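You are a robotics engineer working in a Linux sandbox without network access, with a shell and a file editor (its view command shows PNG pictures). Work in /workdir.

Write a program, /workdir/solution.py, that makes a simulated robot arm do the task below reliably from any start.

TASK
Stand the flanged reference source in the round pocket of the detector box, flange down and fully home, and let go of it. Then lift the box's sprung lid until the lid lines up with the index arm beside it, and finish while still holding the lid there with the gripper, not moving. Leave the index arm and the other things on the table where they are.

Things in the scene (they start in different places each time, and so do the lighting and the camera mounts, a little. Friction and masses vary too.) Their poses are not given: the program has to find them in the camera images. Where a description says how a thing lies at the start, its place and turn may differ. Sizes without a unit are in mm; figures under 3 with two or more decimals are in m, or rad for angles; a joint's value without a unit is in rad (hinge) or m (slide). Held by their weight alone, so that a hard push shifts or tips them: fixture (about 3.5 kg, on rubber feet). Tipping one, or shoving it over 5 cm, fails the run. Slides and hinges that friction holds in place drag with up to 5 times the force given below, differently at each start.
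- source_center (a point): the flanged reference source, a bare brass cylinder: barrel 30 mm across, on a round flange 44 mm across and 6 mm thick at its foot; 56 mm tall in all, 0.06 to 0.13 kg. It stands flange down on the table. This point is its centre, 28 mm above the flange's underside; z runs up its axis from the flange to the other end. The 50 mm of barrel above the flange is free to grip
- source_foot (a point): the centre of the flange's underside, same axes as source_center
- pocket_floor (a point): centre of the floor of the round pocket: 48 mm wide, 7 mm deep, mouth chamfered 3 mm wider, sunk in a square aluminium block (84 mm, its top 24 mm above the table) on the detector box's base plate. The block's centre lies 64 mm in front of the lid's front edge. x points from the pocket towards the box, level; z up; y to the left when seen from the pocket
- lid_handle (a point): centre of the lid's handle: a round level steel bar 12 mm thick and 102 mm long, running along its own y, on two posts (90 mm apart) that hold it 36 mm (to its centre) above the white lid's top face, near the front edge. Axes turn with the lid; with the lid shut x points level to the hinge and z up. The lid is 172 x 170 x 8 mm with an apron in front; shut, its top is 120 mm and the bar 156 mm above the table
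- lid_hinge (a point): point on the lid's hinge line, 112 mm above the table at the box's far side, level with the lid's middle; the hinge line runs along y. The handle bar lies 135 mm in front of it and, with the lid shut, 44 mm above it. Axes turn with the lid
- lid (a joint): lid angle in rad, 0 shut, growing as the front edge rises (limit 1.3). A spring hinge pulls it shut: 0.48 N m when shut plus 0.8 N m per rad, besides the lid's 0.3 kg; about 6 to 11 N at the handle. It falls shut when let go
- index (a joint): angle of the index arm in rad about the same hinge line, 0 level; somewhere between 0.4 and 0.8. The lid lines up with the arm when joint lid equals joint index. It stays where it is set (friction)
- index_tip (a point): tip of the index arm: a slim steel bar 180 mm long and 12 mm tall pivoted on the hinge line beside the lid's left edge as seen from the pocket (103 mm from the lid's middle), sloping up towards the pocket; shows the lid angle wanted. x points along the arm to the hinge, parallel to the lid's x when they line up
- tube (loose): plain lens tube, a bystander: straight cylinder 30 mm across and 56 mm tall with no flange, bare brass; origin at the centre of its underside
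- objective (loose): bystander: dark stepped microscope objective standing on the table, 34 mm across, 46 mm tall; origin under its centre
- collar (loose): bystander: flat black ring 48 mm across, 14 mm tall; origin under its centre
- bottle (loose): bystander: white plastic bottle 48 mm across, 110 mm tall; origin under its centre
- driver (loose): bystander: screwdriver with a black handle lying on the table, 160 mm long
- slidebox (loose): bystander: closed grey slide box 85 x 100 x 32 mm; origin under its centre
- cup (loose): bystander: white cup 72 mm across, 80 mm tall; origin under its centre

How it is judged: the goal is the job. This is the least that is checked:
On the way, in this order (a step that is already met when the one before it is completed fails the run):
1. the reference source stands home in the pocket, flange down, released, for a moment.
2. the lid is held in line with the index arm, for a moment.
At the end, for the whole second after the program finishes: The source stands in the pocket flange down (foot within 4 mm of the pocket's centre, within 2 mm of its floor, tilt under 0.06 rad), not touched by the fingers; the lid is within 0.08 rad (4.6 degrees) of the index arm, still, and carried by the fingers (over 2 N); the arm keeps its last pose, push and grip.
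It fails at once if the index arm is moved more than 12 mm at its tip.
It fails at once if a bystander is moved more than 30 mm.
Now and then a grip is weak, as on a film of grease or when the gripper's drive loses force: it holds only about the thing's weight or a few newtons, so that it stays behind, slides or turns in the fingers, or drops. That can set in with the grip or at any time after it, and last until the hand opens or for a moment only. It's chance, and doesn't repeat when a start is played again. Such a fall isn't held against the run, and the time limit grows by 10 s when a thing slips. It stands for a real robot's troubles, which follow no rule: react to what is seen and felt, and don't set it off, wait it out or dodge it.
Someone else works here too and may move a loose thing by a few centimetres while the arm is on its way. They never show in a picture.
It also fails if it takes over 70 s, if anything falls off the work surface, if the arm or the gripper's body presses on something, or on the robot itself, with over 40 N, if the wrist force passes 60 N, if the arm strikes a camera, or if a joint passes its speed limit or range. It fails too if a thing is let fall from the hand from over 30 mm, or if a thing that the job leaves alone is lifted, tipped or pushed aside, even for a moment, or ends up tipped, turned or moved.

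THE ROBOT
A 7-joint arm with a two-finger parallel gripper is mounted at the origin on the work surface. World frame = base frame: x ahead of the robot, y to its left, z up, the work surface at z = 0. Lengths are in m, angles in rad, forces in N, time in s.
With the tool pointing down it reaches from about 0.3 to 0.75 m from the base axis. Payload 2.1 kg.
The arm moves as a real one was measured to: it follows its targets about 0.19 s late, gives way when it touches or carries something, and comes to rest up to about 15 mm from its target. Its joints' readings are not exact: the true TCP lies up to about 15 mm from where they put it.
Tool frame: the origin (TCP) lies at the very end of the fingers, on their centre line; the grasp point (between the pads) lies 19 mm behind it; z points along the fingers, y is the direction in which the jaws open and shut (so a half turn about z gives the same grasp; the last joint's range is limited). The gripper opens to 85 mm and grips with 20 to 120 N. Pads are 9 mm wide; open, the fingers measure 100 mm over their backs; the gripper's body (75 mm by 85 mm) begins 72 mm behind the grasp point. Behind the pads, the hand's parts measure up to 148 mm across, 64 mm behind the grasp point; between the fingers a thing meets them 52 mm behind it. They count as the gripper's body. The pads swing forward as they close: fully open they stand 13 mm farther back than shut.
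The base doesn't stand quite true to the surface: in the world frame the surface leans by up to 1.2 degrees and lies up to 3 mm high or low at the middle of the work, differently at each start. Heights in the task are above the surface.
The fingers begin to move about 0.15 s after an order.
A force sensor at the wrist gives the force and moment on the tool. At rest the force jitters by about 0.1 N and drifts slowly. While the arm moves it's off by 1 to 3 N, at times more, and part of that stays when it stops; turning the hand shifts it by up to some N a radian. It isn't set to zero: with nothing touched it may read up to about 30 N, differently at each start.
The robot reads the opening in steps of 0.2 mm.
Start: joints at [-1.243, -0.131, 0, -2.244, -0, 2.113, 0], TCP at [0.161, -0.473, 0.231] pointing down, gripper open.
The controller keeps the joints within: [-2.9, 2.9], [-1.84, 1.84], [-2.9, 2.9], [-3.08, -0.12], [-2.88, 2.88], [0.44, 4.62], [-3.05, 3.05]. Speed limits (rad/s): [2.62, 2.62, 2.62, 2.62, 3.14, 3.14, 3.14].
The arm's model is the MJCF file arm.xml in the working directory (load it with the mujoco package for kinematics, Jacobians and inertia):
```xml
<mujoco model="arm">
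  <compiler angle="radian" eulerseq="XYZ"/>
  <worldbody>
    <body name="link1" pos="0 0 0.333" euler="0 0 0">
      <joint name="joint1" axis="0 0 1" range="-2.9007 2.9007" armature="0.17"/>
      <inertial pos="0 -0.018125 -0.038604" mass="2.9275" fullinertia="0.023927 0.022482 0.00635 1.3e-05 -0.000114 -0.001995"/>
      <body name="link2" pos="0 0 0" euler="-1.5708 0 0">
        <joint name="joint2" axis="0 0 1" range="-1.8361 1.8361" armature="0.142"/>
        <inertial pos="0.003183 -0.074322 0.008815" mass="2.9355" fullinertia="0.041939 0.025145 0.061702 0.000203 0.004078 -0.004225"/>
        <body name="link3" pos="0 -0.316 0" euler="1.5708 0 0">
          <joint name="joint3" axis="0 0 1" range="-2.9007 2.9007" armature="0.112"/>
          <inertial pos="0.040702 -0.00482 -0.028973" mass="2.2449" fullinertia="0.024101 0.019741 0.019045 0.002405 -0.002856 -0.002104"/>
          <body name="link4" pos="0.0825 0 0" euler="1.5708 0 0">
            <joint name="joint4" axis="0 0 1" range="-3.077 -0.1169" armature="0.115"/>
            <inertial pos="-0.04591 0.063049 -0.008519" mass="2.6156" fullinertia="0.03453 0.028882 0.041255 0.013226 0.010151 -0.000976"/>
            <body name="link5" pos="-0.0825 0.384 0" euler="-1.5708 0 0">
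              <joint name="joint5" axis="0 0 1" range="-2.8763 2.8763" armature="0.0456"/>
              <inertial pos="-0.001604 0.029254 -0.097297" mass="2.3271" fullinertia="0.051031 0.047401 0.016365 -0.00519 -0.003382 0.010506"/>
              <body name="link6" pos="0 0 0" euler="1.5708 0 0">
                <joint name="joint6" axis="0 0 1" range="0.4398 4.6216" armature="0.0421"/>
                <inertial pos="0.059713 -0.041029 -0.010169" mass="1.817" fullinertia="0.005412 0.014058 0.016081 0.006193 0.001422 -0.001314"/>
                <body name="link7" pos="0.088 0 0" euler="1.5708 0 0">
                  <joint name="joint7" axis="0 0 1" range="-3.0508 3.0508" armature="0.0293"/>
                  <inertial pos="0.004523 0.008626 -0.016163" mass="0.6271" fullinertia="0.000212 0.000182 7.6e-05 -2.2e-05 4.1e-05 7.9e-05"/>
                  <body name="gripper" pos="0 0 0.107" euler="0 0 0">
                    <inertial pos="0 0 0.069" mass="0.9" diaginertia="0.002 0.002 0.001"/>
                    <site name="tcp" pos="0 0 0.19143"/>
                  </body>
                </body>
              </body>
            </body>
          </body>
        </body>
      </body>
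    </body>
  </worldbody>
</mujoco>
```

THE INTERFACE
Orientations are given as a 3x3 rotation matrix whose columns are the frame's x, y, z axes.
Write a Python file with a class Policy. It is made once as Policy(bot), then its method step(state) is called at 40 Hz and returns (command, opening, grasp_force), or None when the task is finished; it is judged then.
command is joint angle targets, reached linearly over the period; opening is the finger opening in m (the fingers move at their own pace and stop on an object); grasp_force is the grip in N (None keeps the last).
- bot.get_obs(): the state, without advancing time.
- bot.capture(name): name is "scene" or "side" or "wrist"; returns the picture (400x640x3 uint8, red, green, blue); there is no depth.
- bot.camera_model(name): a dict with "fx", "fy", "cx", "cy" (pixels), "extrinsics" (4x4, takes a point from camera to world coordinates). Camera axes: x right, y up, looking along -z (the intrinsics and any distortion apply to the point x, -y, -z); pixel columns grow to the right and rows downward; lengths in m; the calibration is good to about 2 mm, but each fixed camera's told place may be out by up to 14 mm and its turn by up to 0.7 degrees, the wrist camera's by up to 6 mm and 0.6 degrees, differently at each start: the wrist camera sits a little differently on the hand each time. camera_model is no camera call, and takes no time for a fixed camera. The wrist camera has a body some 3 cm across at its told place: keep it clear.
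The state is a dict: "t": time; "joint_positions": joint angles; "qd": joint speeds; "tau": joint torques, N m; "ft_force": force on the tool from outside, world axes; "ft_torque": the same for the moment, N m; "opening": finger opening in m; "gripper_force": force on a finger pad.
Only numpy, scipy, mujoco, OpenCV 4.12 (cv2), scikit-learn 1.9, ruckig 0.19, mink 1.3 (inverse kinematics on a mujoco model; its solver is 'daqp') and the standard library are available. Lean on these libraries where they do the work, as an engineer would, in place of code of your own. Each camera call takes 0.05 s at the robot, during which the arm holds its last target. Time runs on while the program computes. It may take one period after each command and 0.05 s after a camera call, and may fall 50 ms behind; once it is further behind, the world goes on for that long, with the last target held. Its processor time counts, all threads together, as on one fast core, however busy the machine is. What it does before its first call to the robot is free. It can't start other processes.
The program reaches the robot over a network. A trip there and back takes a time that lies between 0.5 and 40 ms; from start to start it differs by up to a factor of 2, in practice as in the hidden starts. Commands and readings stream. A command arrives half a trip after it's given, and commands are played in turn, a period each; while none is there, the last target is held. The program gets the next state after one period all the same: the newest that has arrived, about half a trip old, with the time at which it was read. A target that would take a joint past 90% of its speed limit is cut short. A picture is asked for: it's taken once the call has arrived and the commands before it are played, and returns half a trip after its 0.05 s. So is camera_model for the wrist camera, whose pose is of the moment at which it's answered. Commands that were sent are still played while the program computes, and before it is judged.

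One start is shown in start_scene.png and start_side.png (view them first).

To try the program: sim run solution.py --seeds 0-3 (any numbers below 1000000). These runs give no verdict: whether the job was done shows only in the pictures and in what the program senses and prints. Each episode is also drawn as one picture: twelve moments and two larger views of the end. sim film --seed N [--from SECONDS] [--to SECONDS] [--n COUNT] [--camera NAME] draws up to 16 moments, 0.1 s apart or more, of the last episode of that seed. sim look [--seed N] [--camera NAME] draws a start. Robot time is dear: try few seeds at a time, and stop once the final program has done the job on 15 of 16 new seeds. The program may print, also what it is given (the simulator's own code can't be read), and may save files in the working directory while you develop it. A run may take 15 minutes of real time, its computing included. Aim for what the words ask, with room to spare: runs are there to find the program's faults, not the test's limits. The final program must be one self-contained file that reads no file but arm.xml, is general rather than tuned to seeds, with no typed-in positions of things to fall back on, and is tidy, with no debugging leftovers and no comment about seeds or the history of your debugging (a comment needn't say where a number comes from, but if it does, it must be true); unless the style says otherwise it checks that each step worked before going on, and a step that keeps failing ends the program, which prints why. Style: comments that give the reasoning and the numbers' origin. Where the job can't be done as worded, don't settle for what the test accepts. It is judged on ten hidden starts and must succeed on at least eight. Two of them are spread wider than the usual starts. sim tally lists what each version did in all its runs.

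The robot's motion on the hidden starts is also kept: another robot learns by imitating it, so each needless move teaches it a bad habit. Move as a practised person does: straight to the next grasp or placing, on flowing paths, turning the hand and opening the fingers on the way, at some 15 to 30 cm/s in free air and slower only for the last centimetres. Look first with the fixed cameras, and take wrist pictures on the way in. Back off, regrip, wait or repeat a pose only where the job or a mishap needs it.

View /workdir/start_scene.png

View /workdir/start_side.png

```bash
cd /workdir; ls -la; sim --help; sim run --help; sim look --help; sim film --help; nproc; python -V
```

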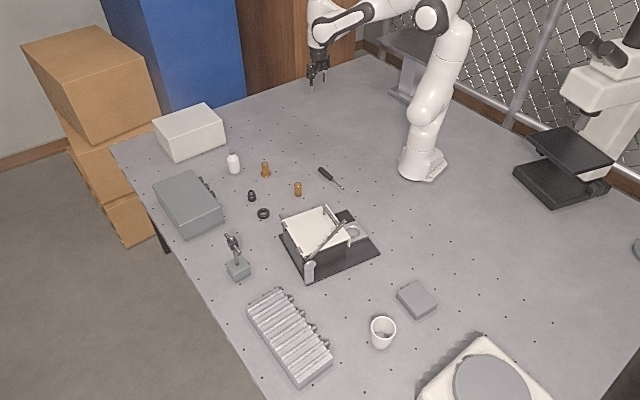

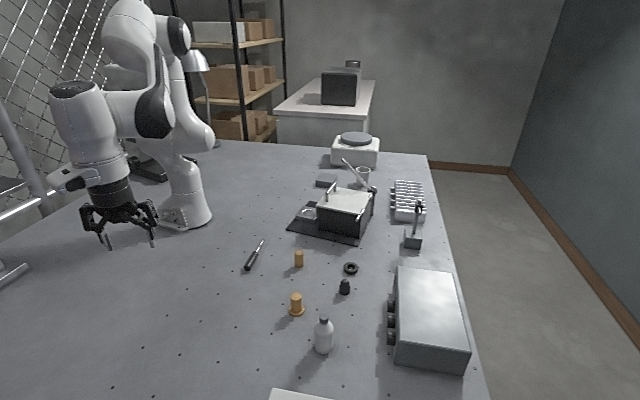

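```text
total 736
drwxr-xr-x  3 agent agent   4096 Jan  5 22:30 .
drwxr-xr-x 23 root  root    4096 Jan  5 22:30 ..
-rw-r--r--  1 agent agent   2519 Jan  1  1970 arm.xml
drwxr-xr-x  2 agent agent   4096 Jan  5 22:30 pics
-rw-r--r--  1 agent agent 372831 Jan  1  1970 start_scene.png
-rw-r--r--  1 agent agent 356722 Jan  1  1970 start_side.png
usage: sim [-h] {run,look,film,tally} ...

positional arguments:
  {run,look,film,tally}

options:
  -h, --help            show this help message and exit
usage: sim run [-h] [--seeds SEEDS] [--film] program

positional arguments:
  program

options:
  -h, --help     show this help message and exit
  --seeds SEEDS
  --film
usage: sim look [-h] [--seed SEED] [--camera CAMERA]

options:
  -h, --help       show this help message and exit
  --seed SEED
  --camera CAMERA
usage: sim film [-h] [--seed SEED] [--from START] [--to STOP] [--n N]
                [--camera CAMERA]

options:
  -h, --help       show this help message and exit
  --seed SEED
  --from START
  --to STOP
  --n N
  --camera CAMERA
4
Python 3.13.15
```

```bash
cd /workdir; for s in 0 1 2 3; do for c in scene side wrist; do sim look --seed $s --camera $c; done; done; ls pics; sim tally
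```

```text
picture: /workdir/pics/look_1.png
picture: /workdir/pics/look_2.png
picture: /workdir/pics/look_3.png
picture: /workdir/pics/look_4.png
picture: /workdir/pics/look_5.png
picture: /workdir/pics/look_6.png
picture: /workdir/pics/look_7.png
picture: /workdir/pics/look_8.png
picture: /workdir/pics/look_9.png
picture: /workdir/pics/look_10.png
picture: /workdir/pics/look_11.png
picture: /workdir/pics/look_12.png
look_1.png
look_10.png
look_11.png
look_12.png
look_2.png
look_3.png
look_4.png
look_5.png
look_6.png
look_7.png
look_8.png
look_9.png
no runs yet
```

```bash
cd /workdir; python -c "
import cv2,numpy as np
im=[cv2.imread(f'pics/look_{i}.png') for i in range(1,13)]
print(im[0].shape)
cv2.imwrite('m.png',np.vstack([np.hstack(im[i*3:i*3+3]) for i in range(4)]))"
```

View /workdir/m.png

```text
(400, 640, 3)
```

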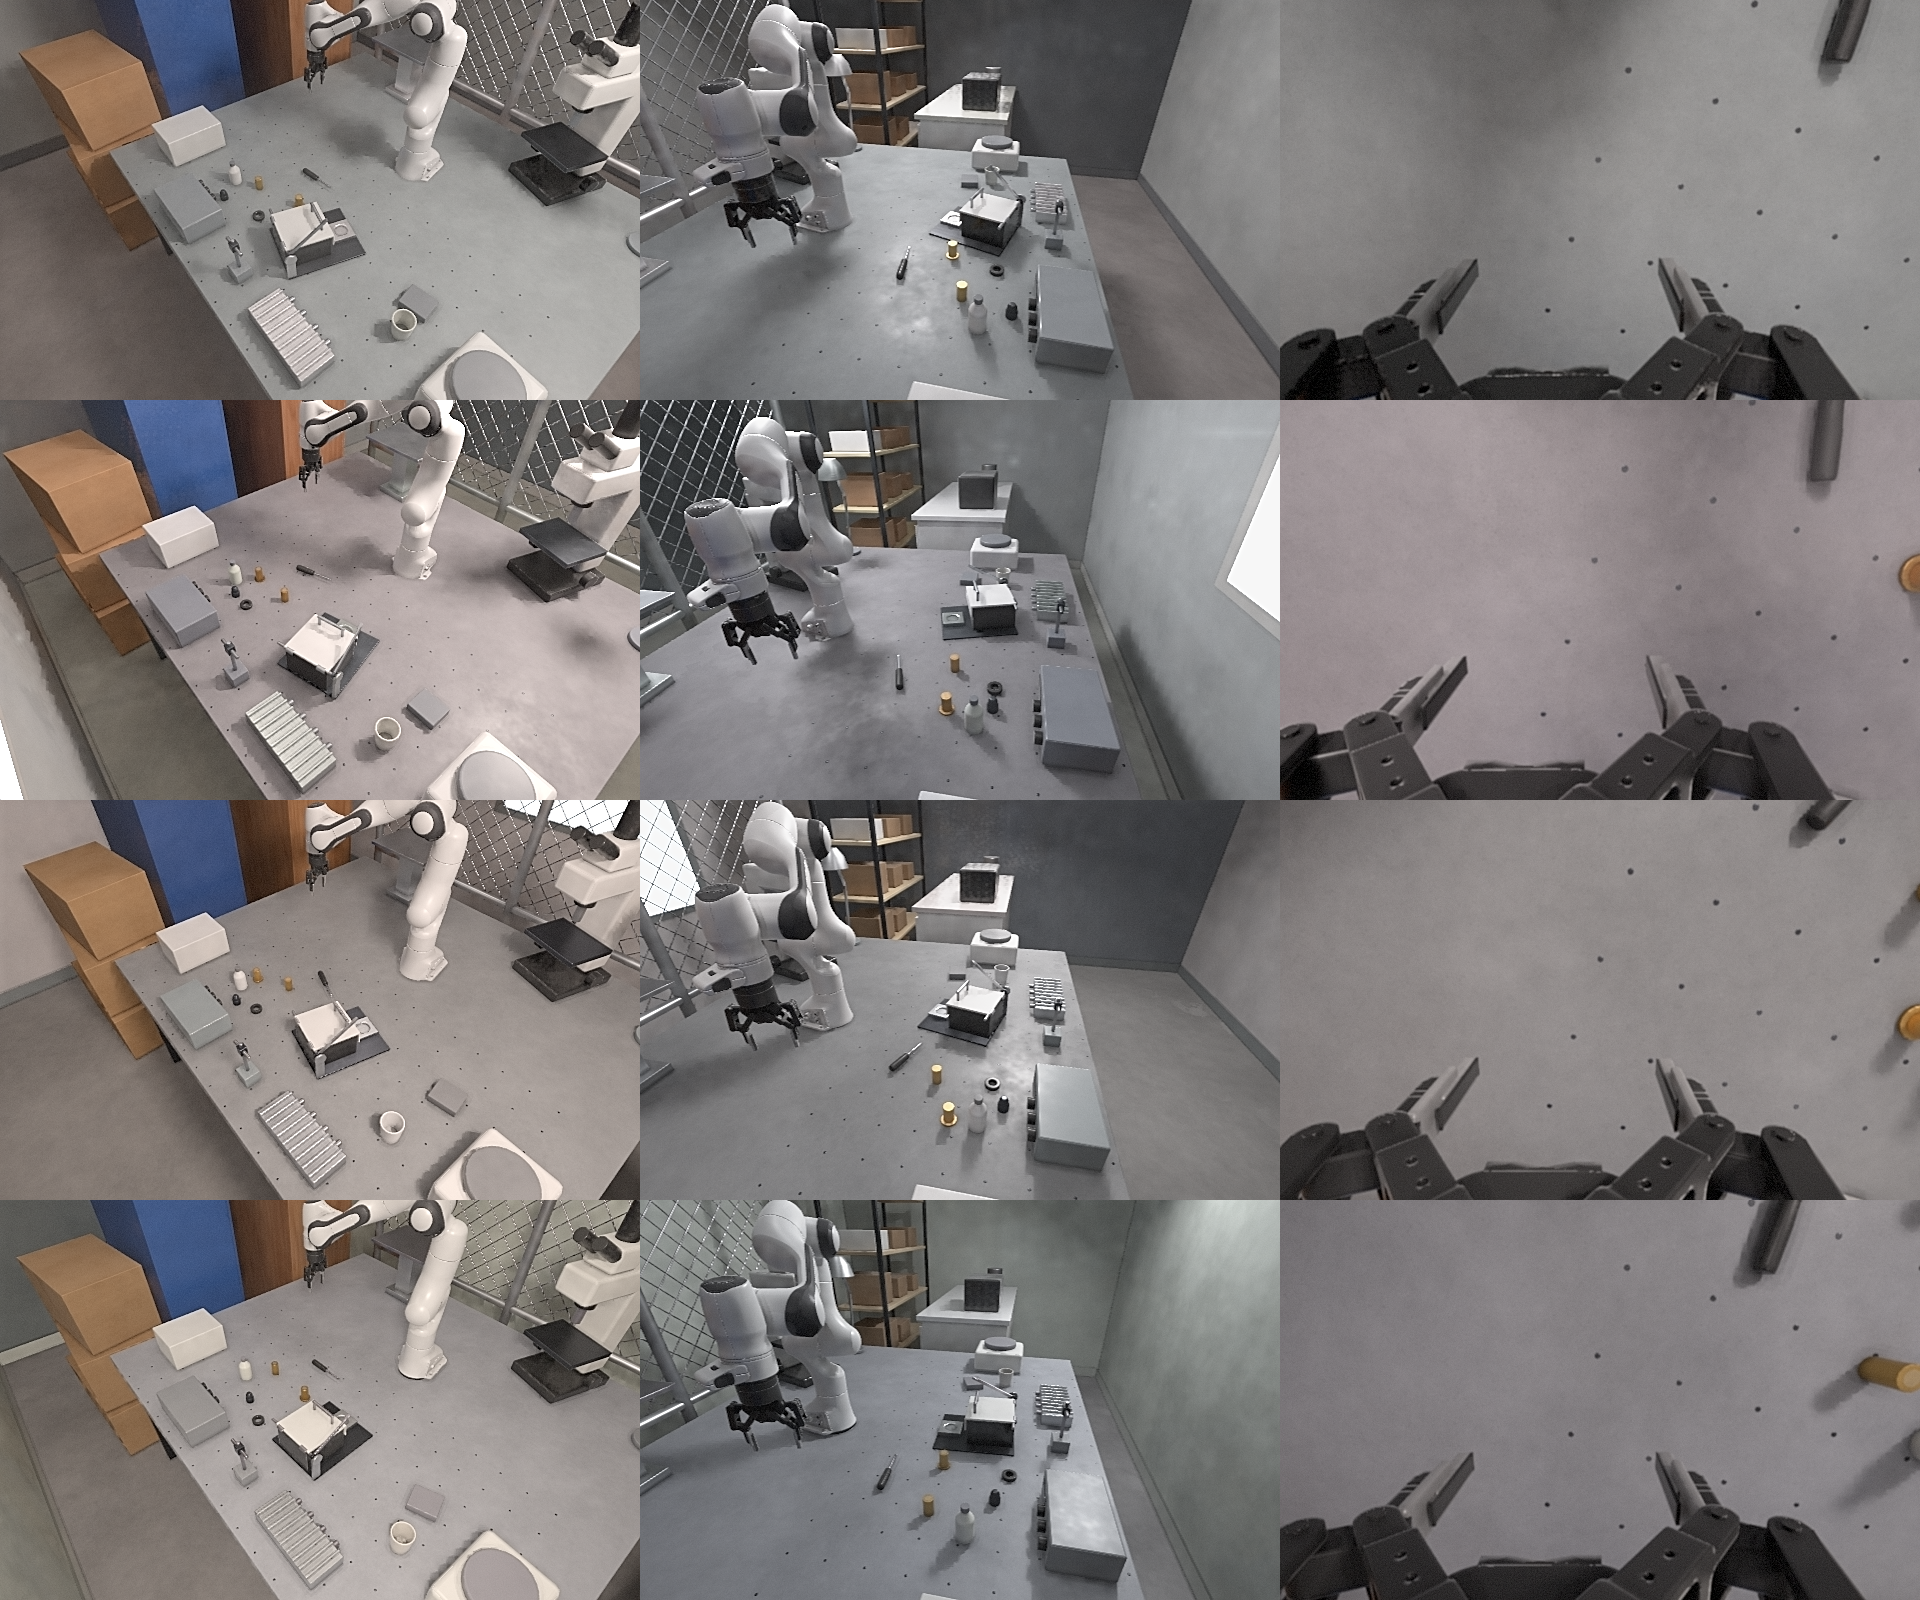

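```bash
cd /workdir; mkdir -p data; cat > probe0.py <<'E'
import numpy as np, pickle, time, os
class Policy:
    def __init__(s,bot): s.bot=bot
    def step(s,st):
        d={'st':st}
        for c in ('scene','side','wrist'):
            d[c]=(s.bot.capture(c),s.bot.camera_model(c))
        d['t']=s.bot.get_obs()['t']
        fn='data/s_%d.pkl'%int(d['scene'][0].astype(int).sum())
        pickle.dump(d,open(fn,'wb')); print(fn,d['t'])
        return None
E
time sim run probe0.py --seeds 0-3; ls data; python -c "
import pickle,glob,numpy as np
np.set_printoptions(precision=4,suppress=True)
for f in glob.glob('data/s_*')[:2]:
    d=pickle.load(open(f,'rb'));print(d['st'])
    for c in ('scene','side','wrist'):print(c,d[c][1])
"
```

```text
seed 0: ran (1.51 s)
  peaks (forces smoothed over 0.04 s; joint_speed as a share of its limit): {'wrist_N': 0.05, 'joint_speed': 0.0}
  printed:
    data/s_94700195.pkl 0.2
seed 1: ran (1.51 s)
  peaks (forces smoothed over 0.04 s; joint_speed as a share of its limit): {'wrist_N': 0.1, 'joint_speed': 0.0}
  printed:
    data/s_104224655.pkl 0.2
seed 2: ran (1.51 s)
  peaks (forces smoothed over 0.04 s; joint_speed as a share of its limit): {'wrist_N': 0.04, 'joint_speed': 0.0}
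  printed:
    data/s_101071767.pkl 0.2
seed 3: ran (1.5 s)
  peaks (forces smoothed over 0.04 s; joint_speed as a share of its limit): {'wrist_N': 0.06, 'joint_speed': 0.0}
  printed:
    data/s_102073979.pkl 0.1917
4 run
s_101071767.pkl
s_102073979.pkl
s_104224655.pkl
s_94700195.pkl
{'t': 0.0, 'joint_positions': array([-1.243 , -0.132 ,  0.    , -2.2434,  0.    ,  2.1126, -0.    ]), 'qd': array([-0.0015, -0.0007,  0.002 ,  0.0017,  0.0009,  0.002 ,  0.0017]), 'tau': array([  0.3856, -26.2327,   0.4212,  23.045 ,   0.7396,   2.3812,
         0.0043]), 'ft_force': array([ 0.7421, -4.8281, -2.1775]), 'ft_torque': array([ 0.0129, -0.0088,  0.0113]), 'gripper_force': 0.0, 'opening': 0.085428}
scene {'fx': 395.2399758193304, 'fy': 395.2399758193304, 'cx': 322.2891197480525, 'cy': 201.64600998060777, 'extrinsics': array([[-0.7694, -0.447 ,  0.4563,  1.137 ],
       [ 0.6385, -0.5595,  0.5285,  0.748 ],
       [ 0.0191,  0.698 ,  0.7159,  1.1056],
       [ 0.    ,  0.    ,  0.    ,  1.    ]])}
side {'fx': 316.57707998454526, 'fy': 316.57707998454526, 'cx': 321.9035003958829, 'cy': 199.58968686266118, 'extrinsics': array([[ 0.9851, -0.0417,  0.1671,  0.7166],
       [ 0.1664,  0.4815, -0.8605, -0.9705],
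       [-0.0446,  0.8755,  0.4812,  0.6974],
       [ 0.    ,  0.    ,  0.    ,  1.    ]])}
wrist {'fx': 358.07369957617556, 'fy': 358.07369957617556, 'cx': 314.11312515637627, 'cy': 195.08808192213314, 'extrinsics': array([[ 0.9467, -0.3106, -0.085 ,  0.1506],
       [ 0.322 ,  0.9134,  0.2492, -0.3988],
       [ 0.0002, -0.2633,  0.9647,  0.4035],
       [ 0.    ,  0.    ,  0.    ,  1.    ]])}
{'t': 0.0, 'joint_positions': array([-1.243 , -0.132 ,  0.    , -2.2434, -0.    ,  2.1126,  0.    ]), 'qd': array([ 0.001 ,  0.0001,  0.001 , -0.0019,  0.0006,  0.0008,  0.0009]), 'tau': array([ -0.2666, -26.0828,  -0.3833,  23.0378,   0.6946,   2.38  ,
        -0.058 ]), 'ft_force': array([-0.1976, -1.8216, -7.2506]), 'ft_torque': array([ 0.0404, -0.107 ,  0.0248]), 'gripper_force': 0.0, 'opening': 0.085428}
scene {'fx': 395.2399758193304, 'fy': 395.2399758193304, 'cx': 322.2891197480525, 'cy': 201.64600998060777, 'extrinsics': array([[-0.7725, -0.4661,  0.4312,  1.1251],
       [ 0.635 , -0.5591,  0.5331,  0.7625],
       [-0.0074,  0.6857,  0.7279,  1.1527],
       [ 0.    ,  0.    ,  0.    ,  1.    ]])}
side {'fx': 316.57707998454526, 'fy': 316.57707998454526, 'cx': 321.9035003958829, 'cy': 199.58968686266118, 'extrinsics': array([[ 0.9835, -0.1085,  0.1449,  0.701 ],
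       [ 0.1795,  0.4812, -0.858 , -0.9723],
       [ 0.0233,  0.8699,  0.4927,  0.7094],
       [ 0.    ,  0.    ,  0.    ,  1.    ]])}
wrist {'fx': 358.07369957617556, 'fy': 358.07369957617556, 'cx': 314.11312515637627, 'cy': 195.08808192213314, 'extrinsics': array([[ 0.9467, -0.3106, -0.085 ,  0.1506],
       [ 0.322 ,  0.9133,  0.2492, -0.3988],
       [ 0.0002, -0.2633,  0.9647,  0.4035],
       [ 0.    ,  0.    ,  0.    ,  1.    ]])}

real	0m4.901s
user	0m0.032s
sys	0m0.017s
```

```bash
cd /workdir; cat > t0.py <<'E'
import pickle,glob,numpy as np,mujoco,cv2
np.set_printoptions(precision=4,suppress=True)
m=mujoco.MjModel.from_xml_path('arm.xml');D=mujoco.MjData(m)
rows=[]
for f in ['94700195','104224655','101071767','102073979']:
    d=pickle.load(open(f'data/s_{f}.pkl','rb'))
    D.qpos[:]=d['st']['joint_positions'];mujoco.mj_kinematics(m,D)
    T=np.eye(4);T[:3,:3]=D.site_xmat[0].reshape(3,3);T[:3,3]=D.site_xpos[0]
    print(T,np.linalg.inv(T)@d['wrist'][1]['extrinsics'])
    r=[]
    for c in('scene','side'):
        im,cm=d[c];E=cm['extrinsics']
        p=E[:3,:3].T@(np.array([.55,.05,.06])-E[:3,3]);u=int(cm['cx']+cm['fx']*p[0]/-p[2]);v=int(cm['cy']-cm['fy']*p[1]/-p[2])
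        r.append(cv2.resize(im[v-55:v+55,u-80:u+80,::-1],None,fx=5,fy=5,interpolation=cv2.INTER_CUBIC))
    rows.append(np.hstack(r))
cv2.imwrite('m.png',np.vstack(rows))
E
python t0.py
```

View /workdir/m.png

```text
[[ 0.322  -0.9468  0.0004  0.1611]
 [-0.9468 -0.322  -0.0011 -0.4736]
 [ 0.0012 -0.     -1.      0.2319]
 [ 0.      0.      0.      1.    ]] [[-0.     -0.965  -0.2621 -0.074 ]
 [-1.     -0.      0.0002 -0.0141]
 [-0.0002  0.2621 -0.965  -0.1717]
 [ 0.      0.      0.      1.    ]]
[[ 0.322  -0.9468  0.0004  0.1611]
 [-0.9467 -0.322  -0.0011 -0.4736]
 [ 0.0012 -0.     -1.      0.2319]
 [ 0.      0.      0.      1.    ]] [[-0.     -0.965  -0.2621 -0.074 ]
 [-1.     -0.      0.0002 -0.0142]
 [-0.0002  0.2621 -0.965  -0.1717]
 [ 0.      0.      0.      1.    ]]
[[ 0.322  -0.9467  0.0004  0.1611]
 [-0.9467 -0.322  -0.0012 -0.4736]
 [ 0.0012  0.     -1.      0.2319]
 [ 0.      0.      0.      1.    ]] [[ 0.     -0.965  -0.2621 -0.074 ]
 [-1.     -0.0001  0.0002 -0.0141]
 [-0.0002  0.2621 -0.965  -0.1717]
 [ 0.      0.      0.      1.    ]]
[[ 0.322  -0.9467  0.0004  0.1611]
 [-0.9467 -0.322  -0.0011 -0.4736]
 [ 0.0012 -0.     -1.      0.2319]
 [ 0.      0.      0.      1.    ]] [[-0.0001 -0.965  -0.2621 -0.074 ]
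 [-1.      0.      0.0002 -0.0141]
 [-0.0002  0.2621 -0.965  -0.1717]
 [ 0.      0.      0.      1.    ]]
```

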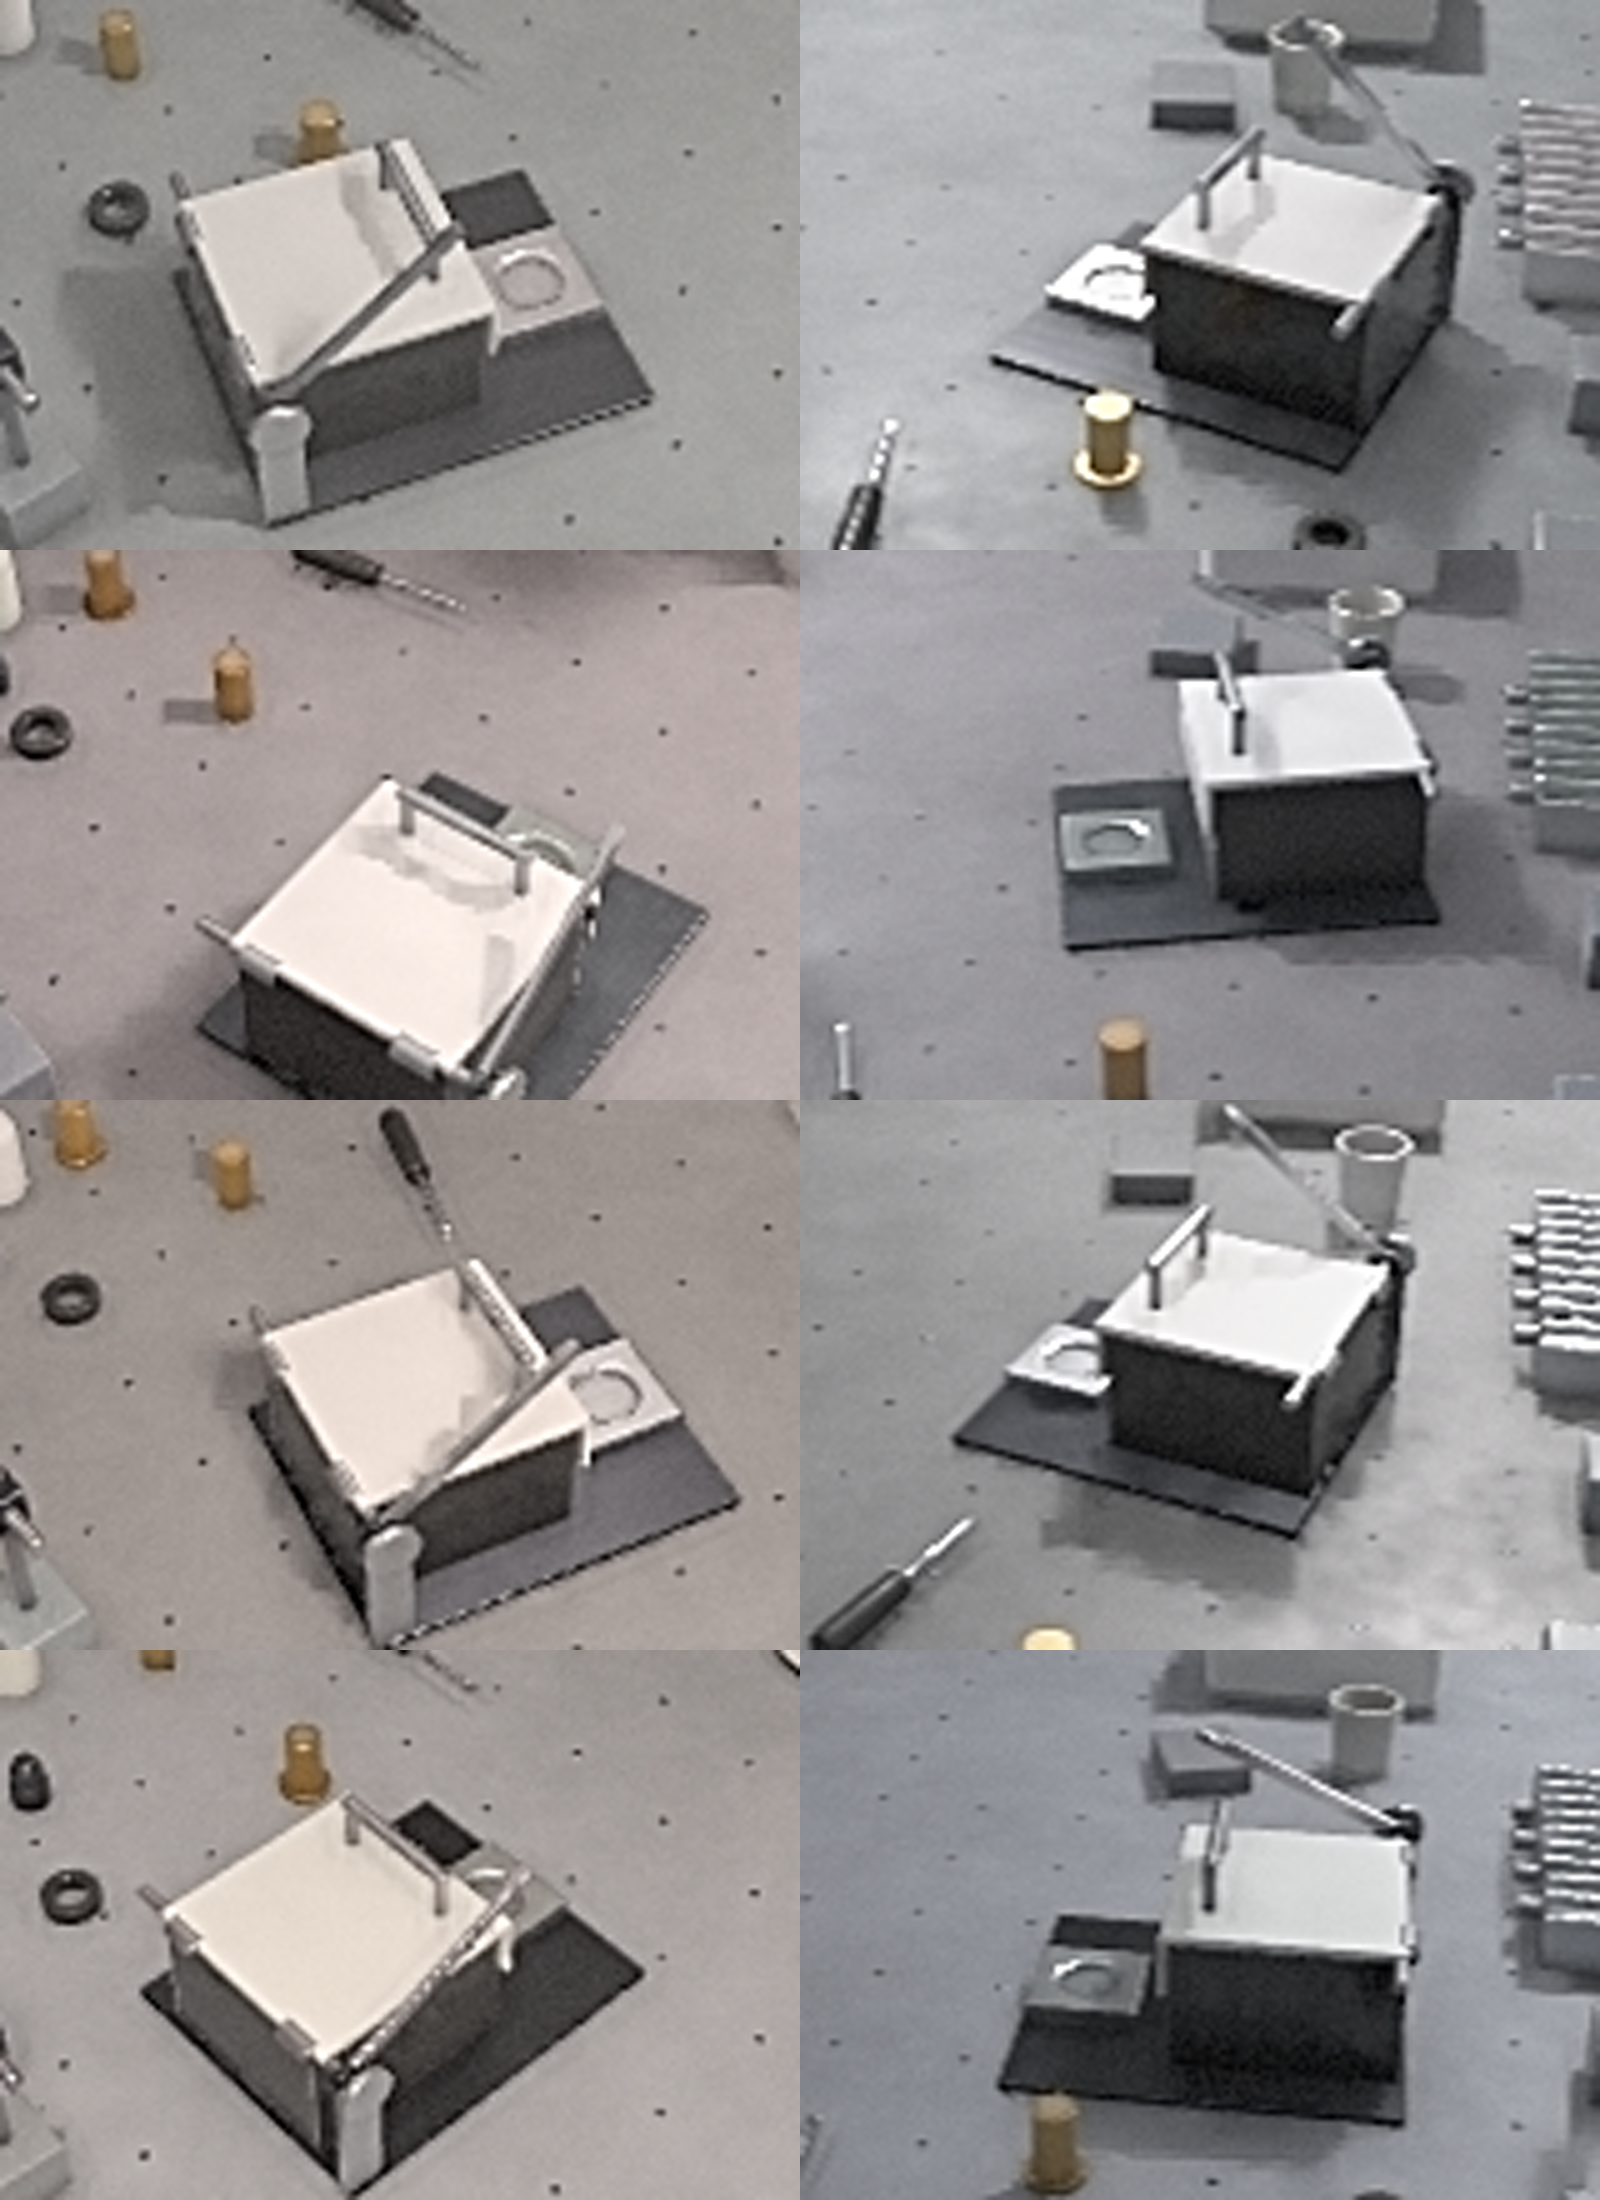

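```bash
cd /workdir; i=0; for f in 94700195 104224655 101071767 102073979; do mv data/s_$f.pkl data/start$i.pkl; i=$((i+1)); done
sim run probe0.py --seeds 4-19 > o.txt; python - <<'E'
import re,os
t=open('o.txt').read()
for s,f,tt in re.findall(r'seed (\d+):.*?(data/s_\d+.pkl) (\S+)',t,re.S): os.rename(f,f'data/start{s}.pkl');print(s,tt)
E
cat > t1.py <<'E'
import pickle,numpy as np,cv2
def rect(im,cm,z):
    xs=np.arange(.25,.85,.002);ys=np.arange(-.55,.35,.002)
    Y,X=np.meshgrid(ys,xs);P=np.stack([X,Y,X*0+z],-1);E=cm['extrinsics']
    p=(P-E[:3,3])@E[:3,:3]
    return cv2.remap(im,(cm['cx']+cm['fx']*p[...,0]/-p[...,2]).astype('f4'),(cm['cy']-cm['fy']*p[...,1]/-p[...,2]).astype('f4'),cv2.INTER_CUBIC)
ims=[rect(*pickle.load(open(f'data/start{i}.pkl','rb'))['side'],0) for i in range(20)]
cv2.imwrite('m.png',np.vstack([np.hstack(ims[i*4:i*4+4]) for i in range(5)])[...,::-1])
E
python t1.py
```

View /workdir/m.png

```text
4 0.2083
5 0.2
6 0.1833
7 0.1833
8 0.1917
9 0.2083
10 0.1917
11 0.1917
12 0.1917
13 0.2
14 0.1917
15 0.1833
16 0.1917
17 0.1833
18 0.1833
19 0.1917
```

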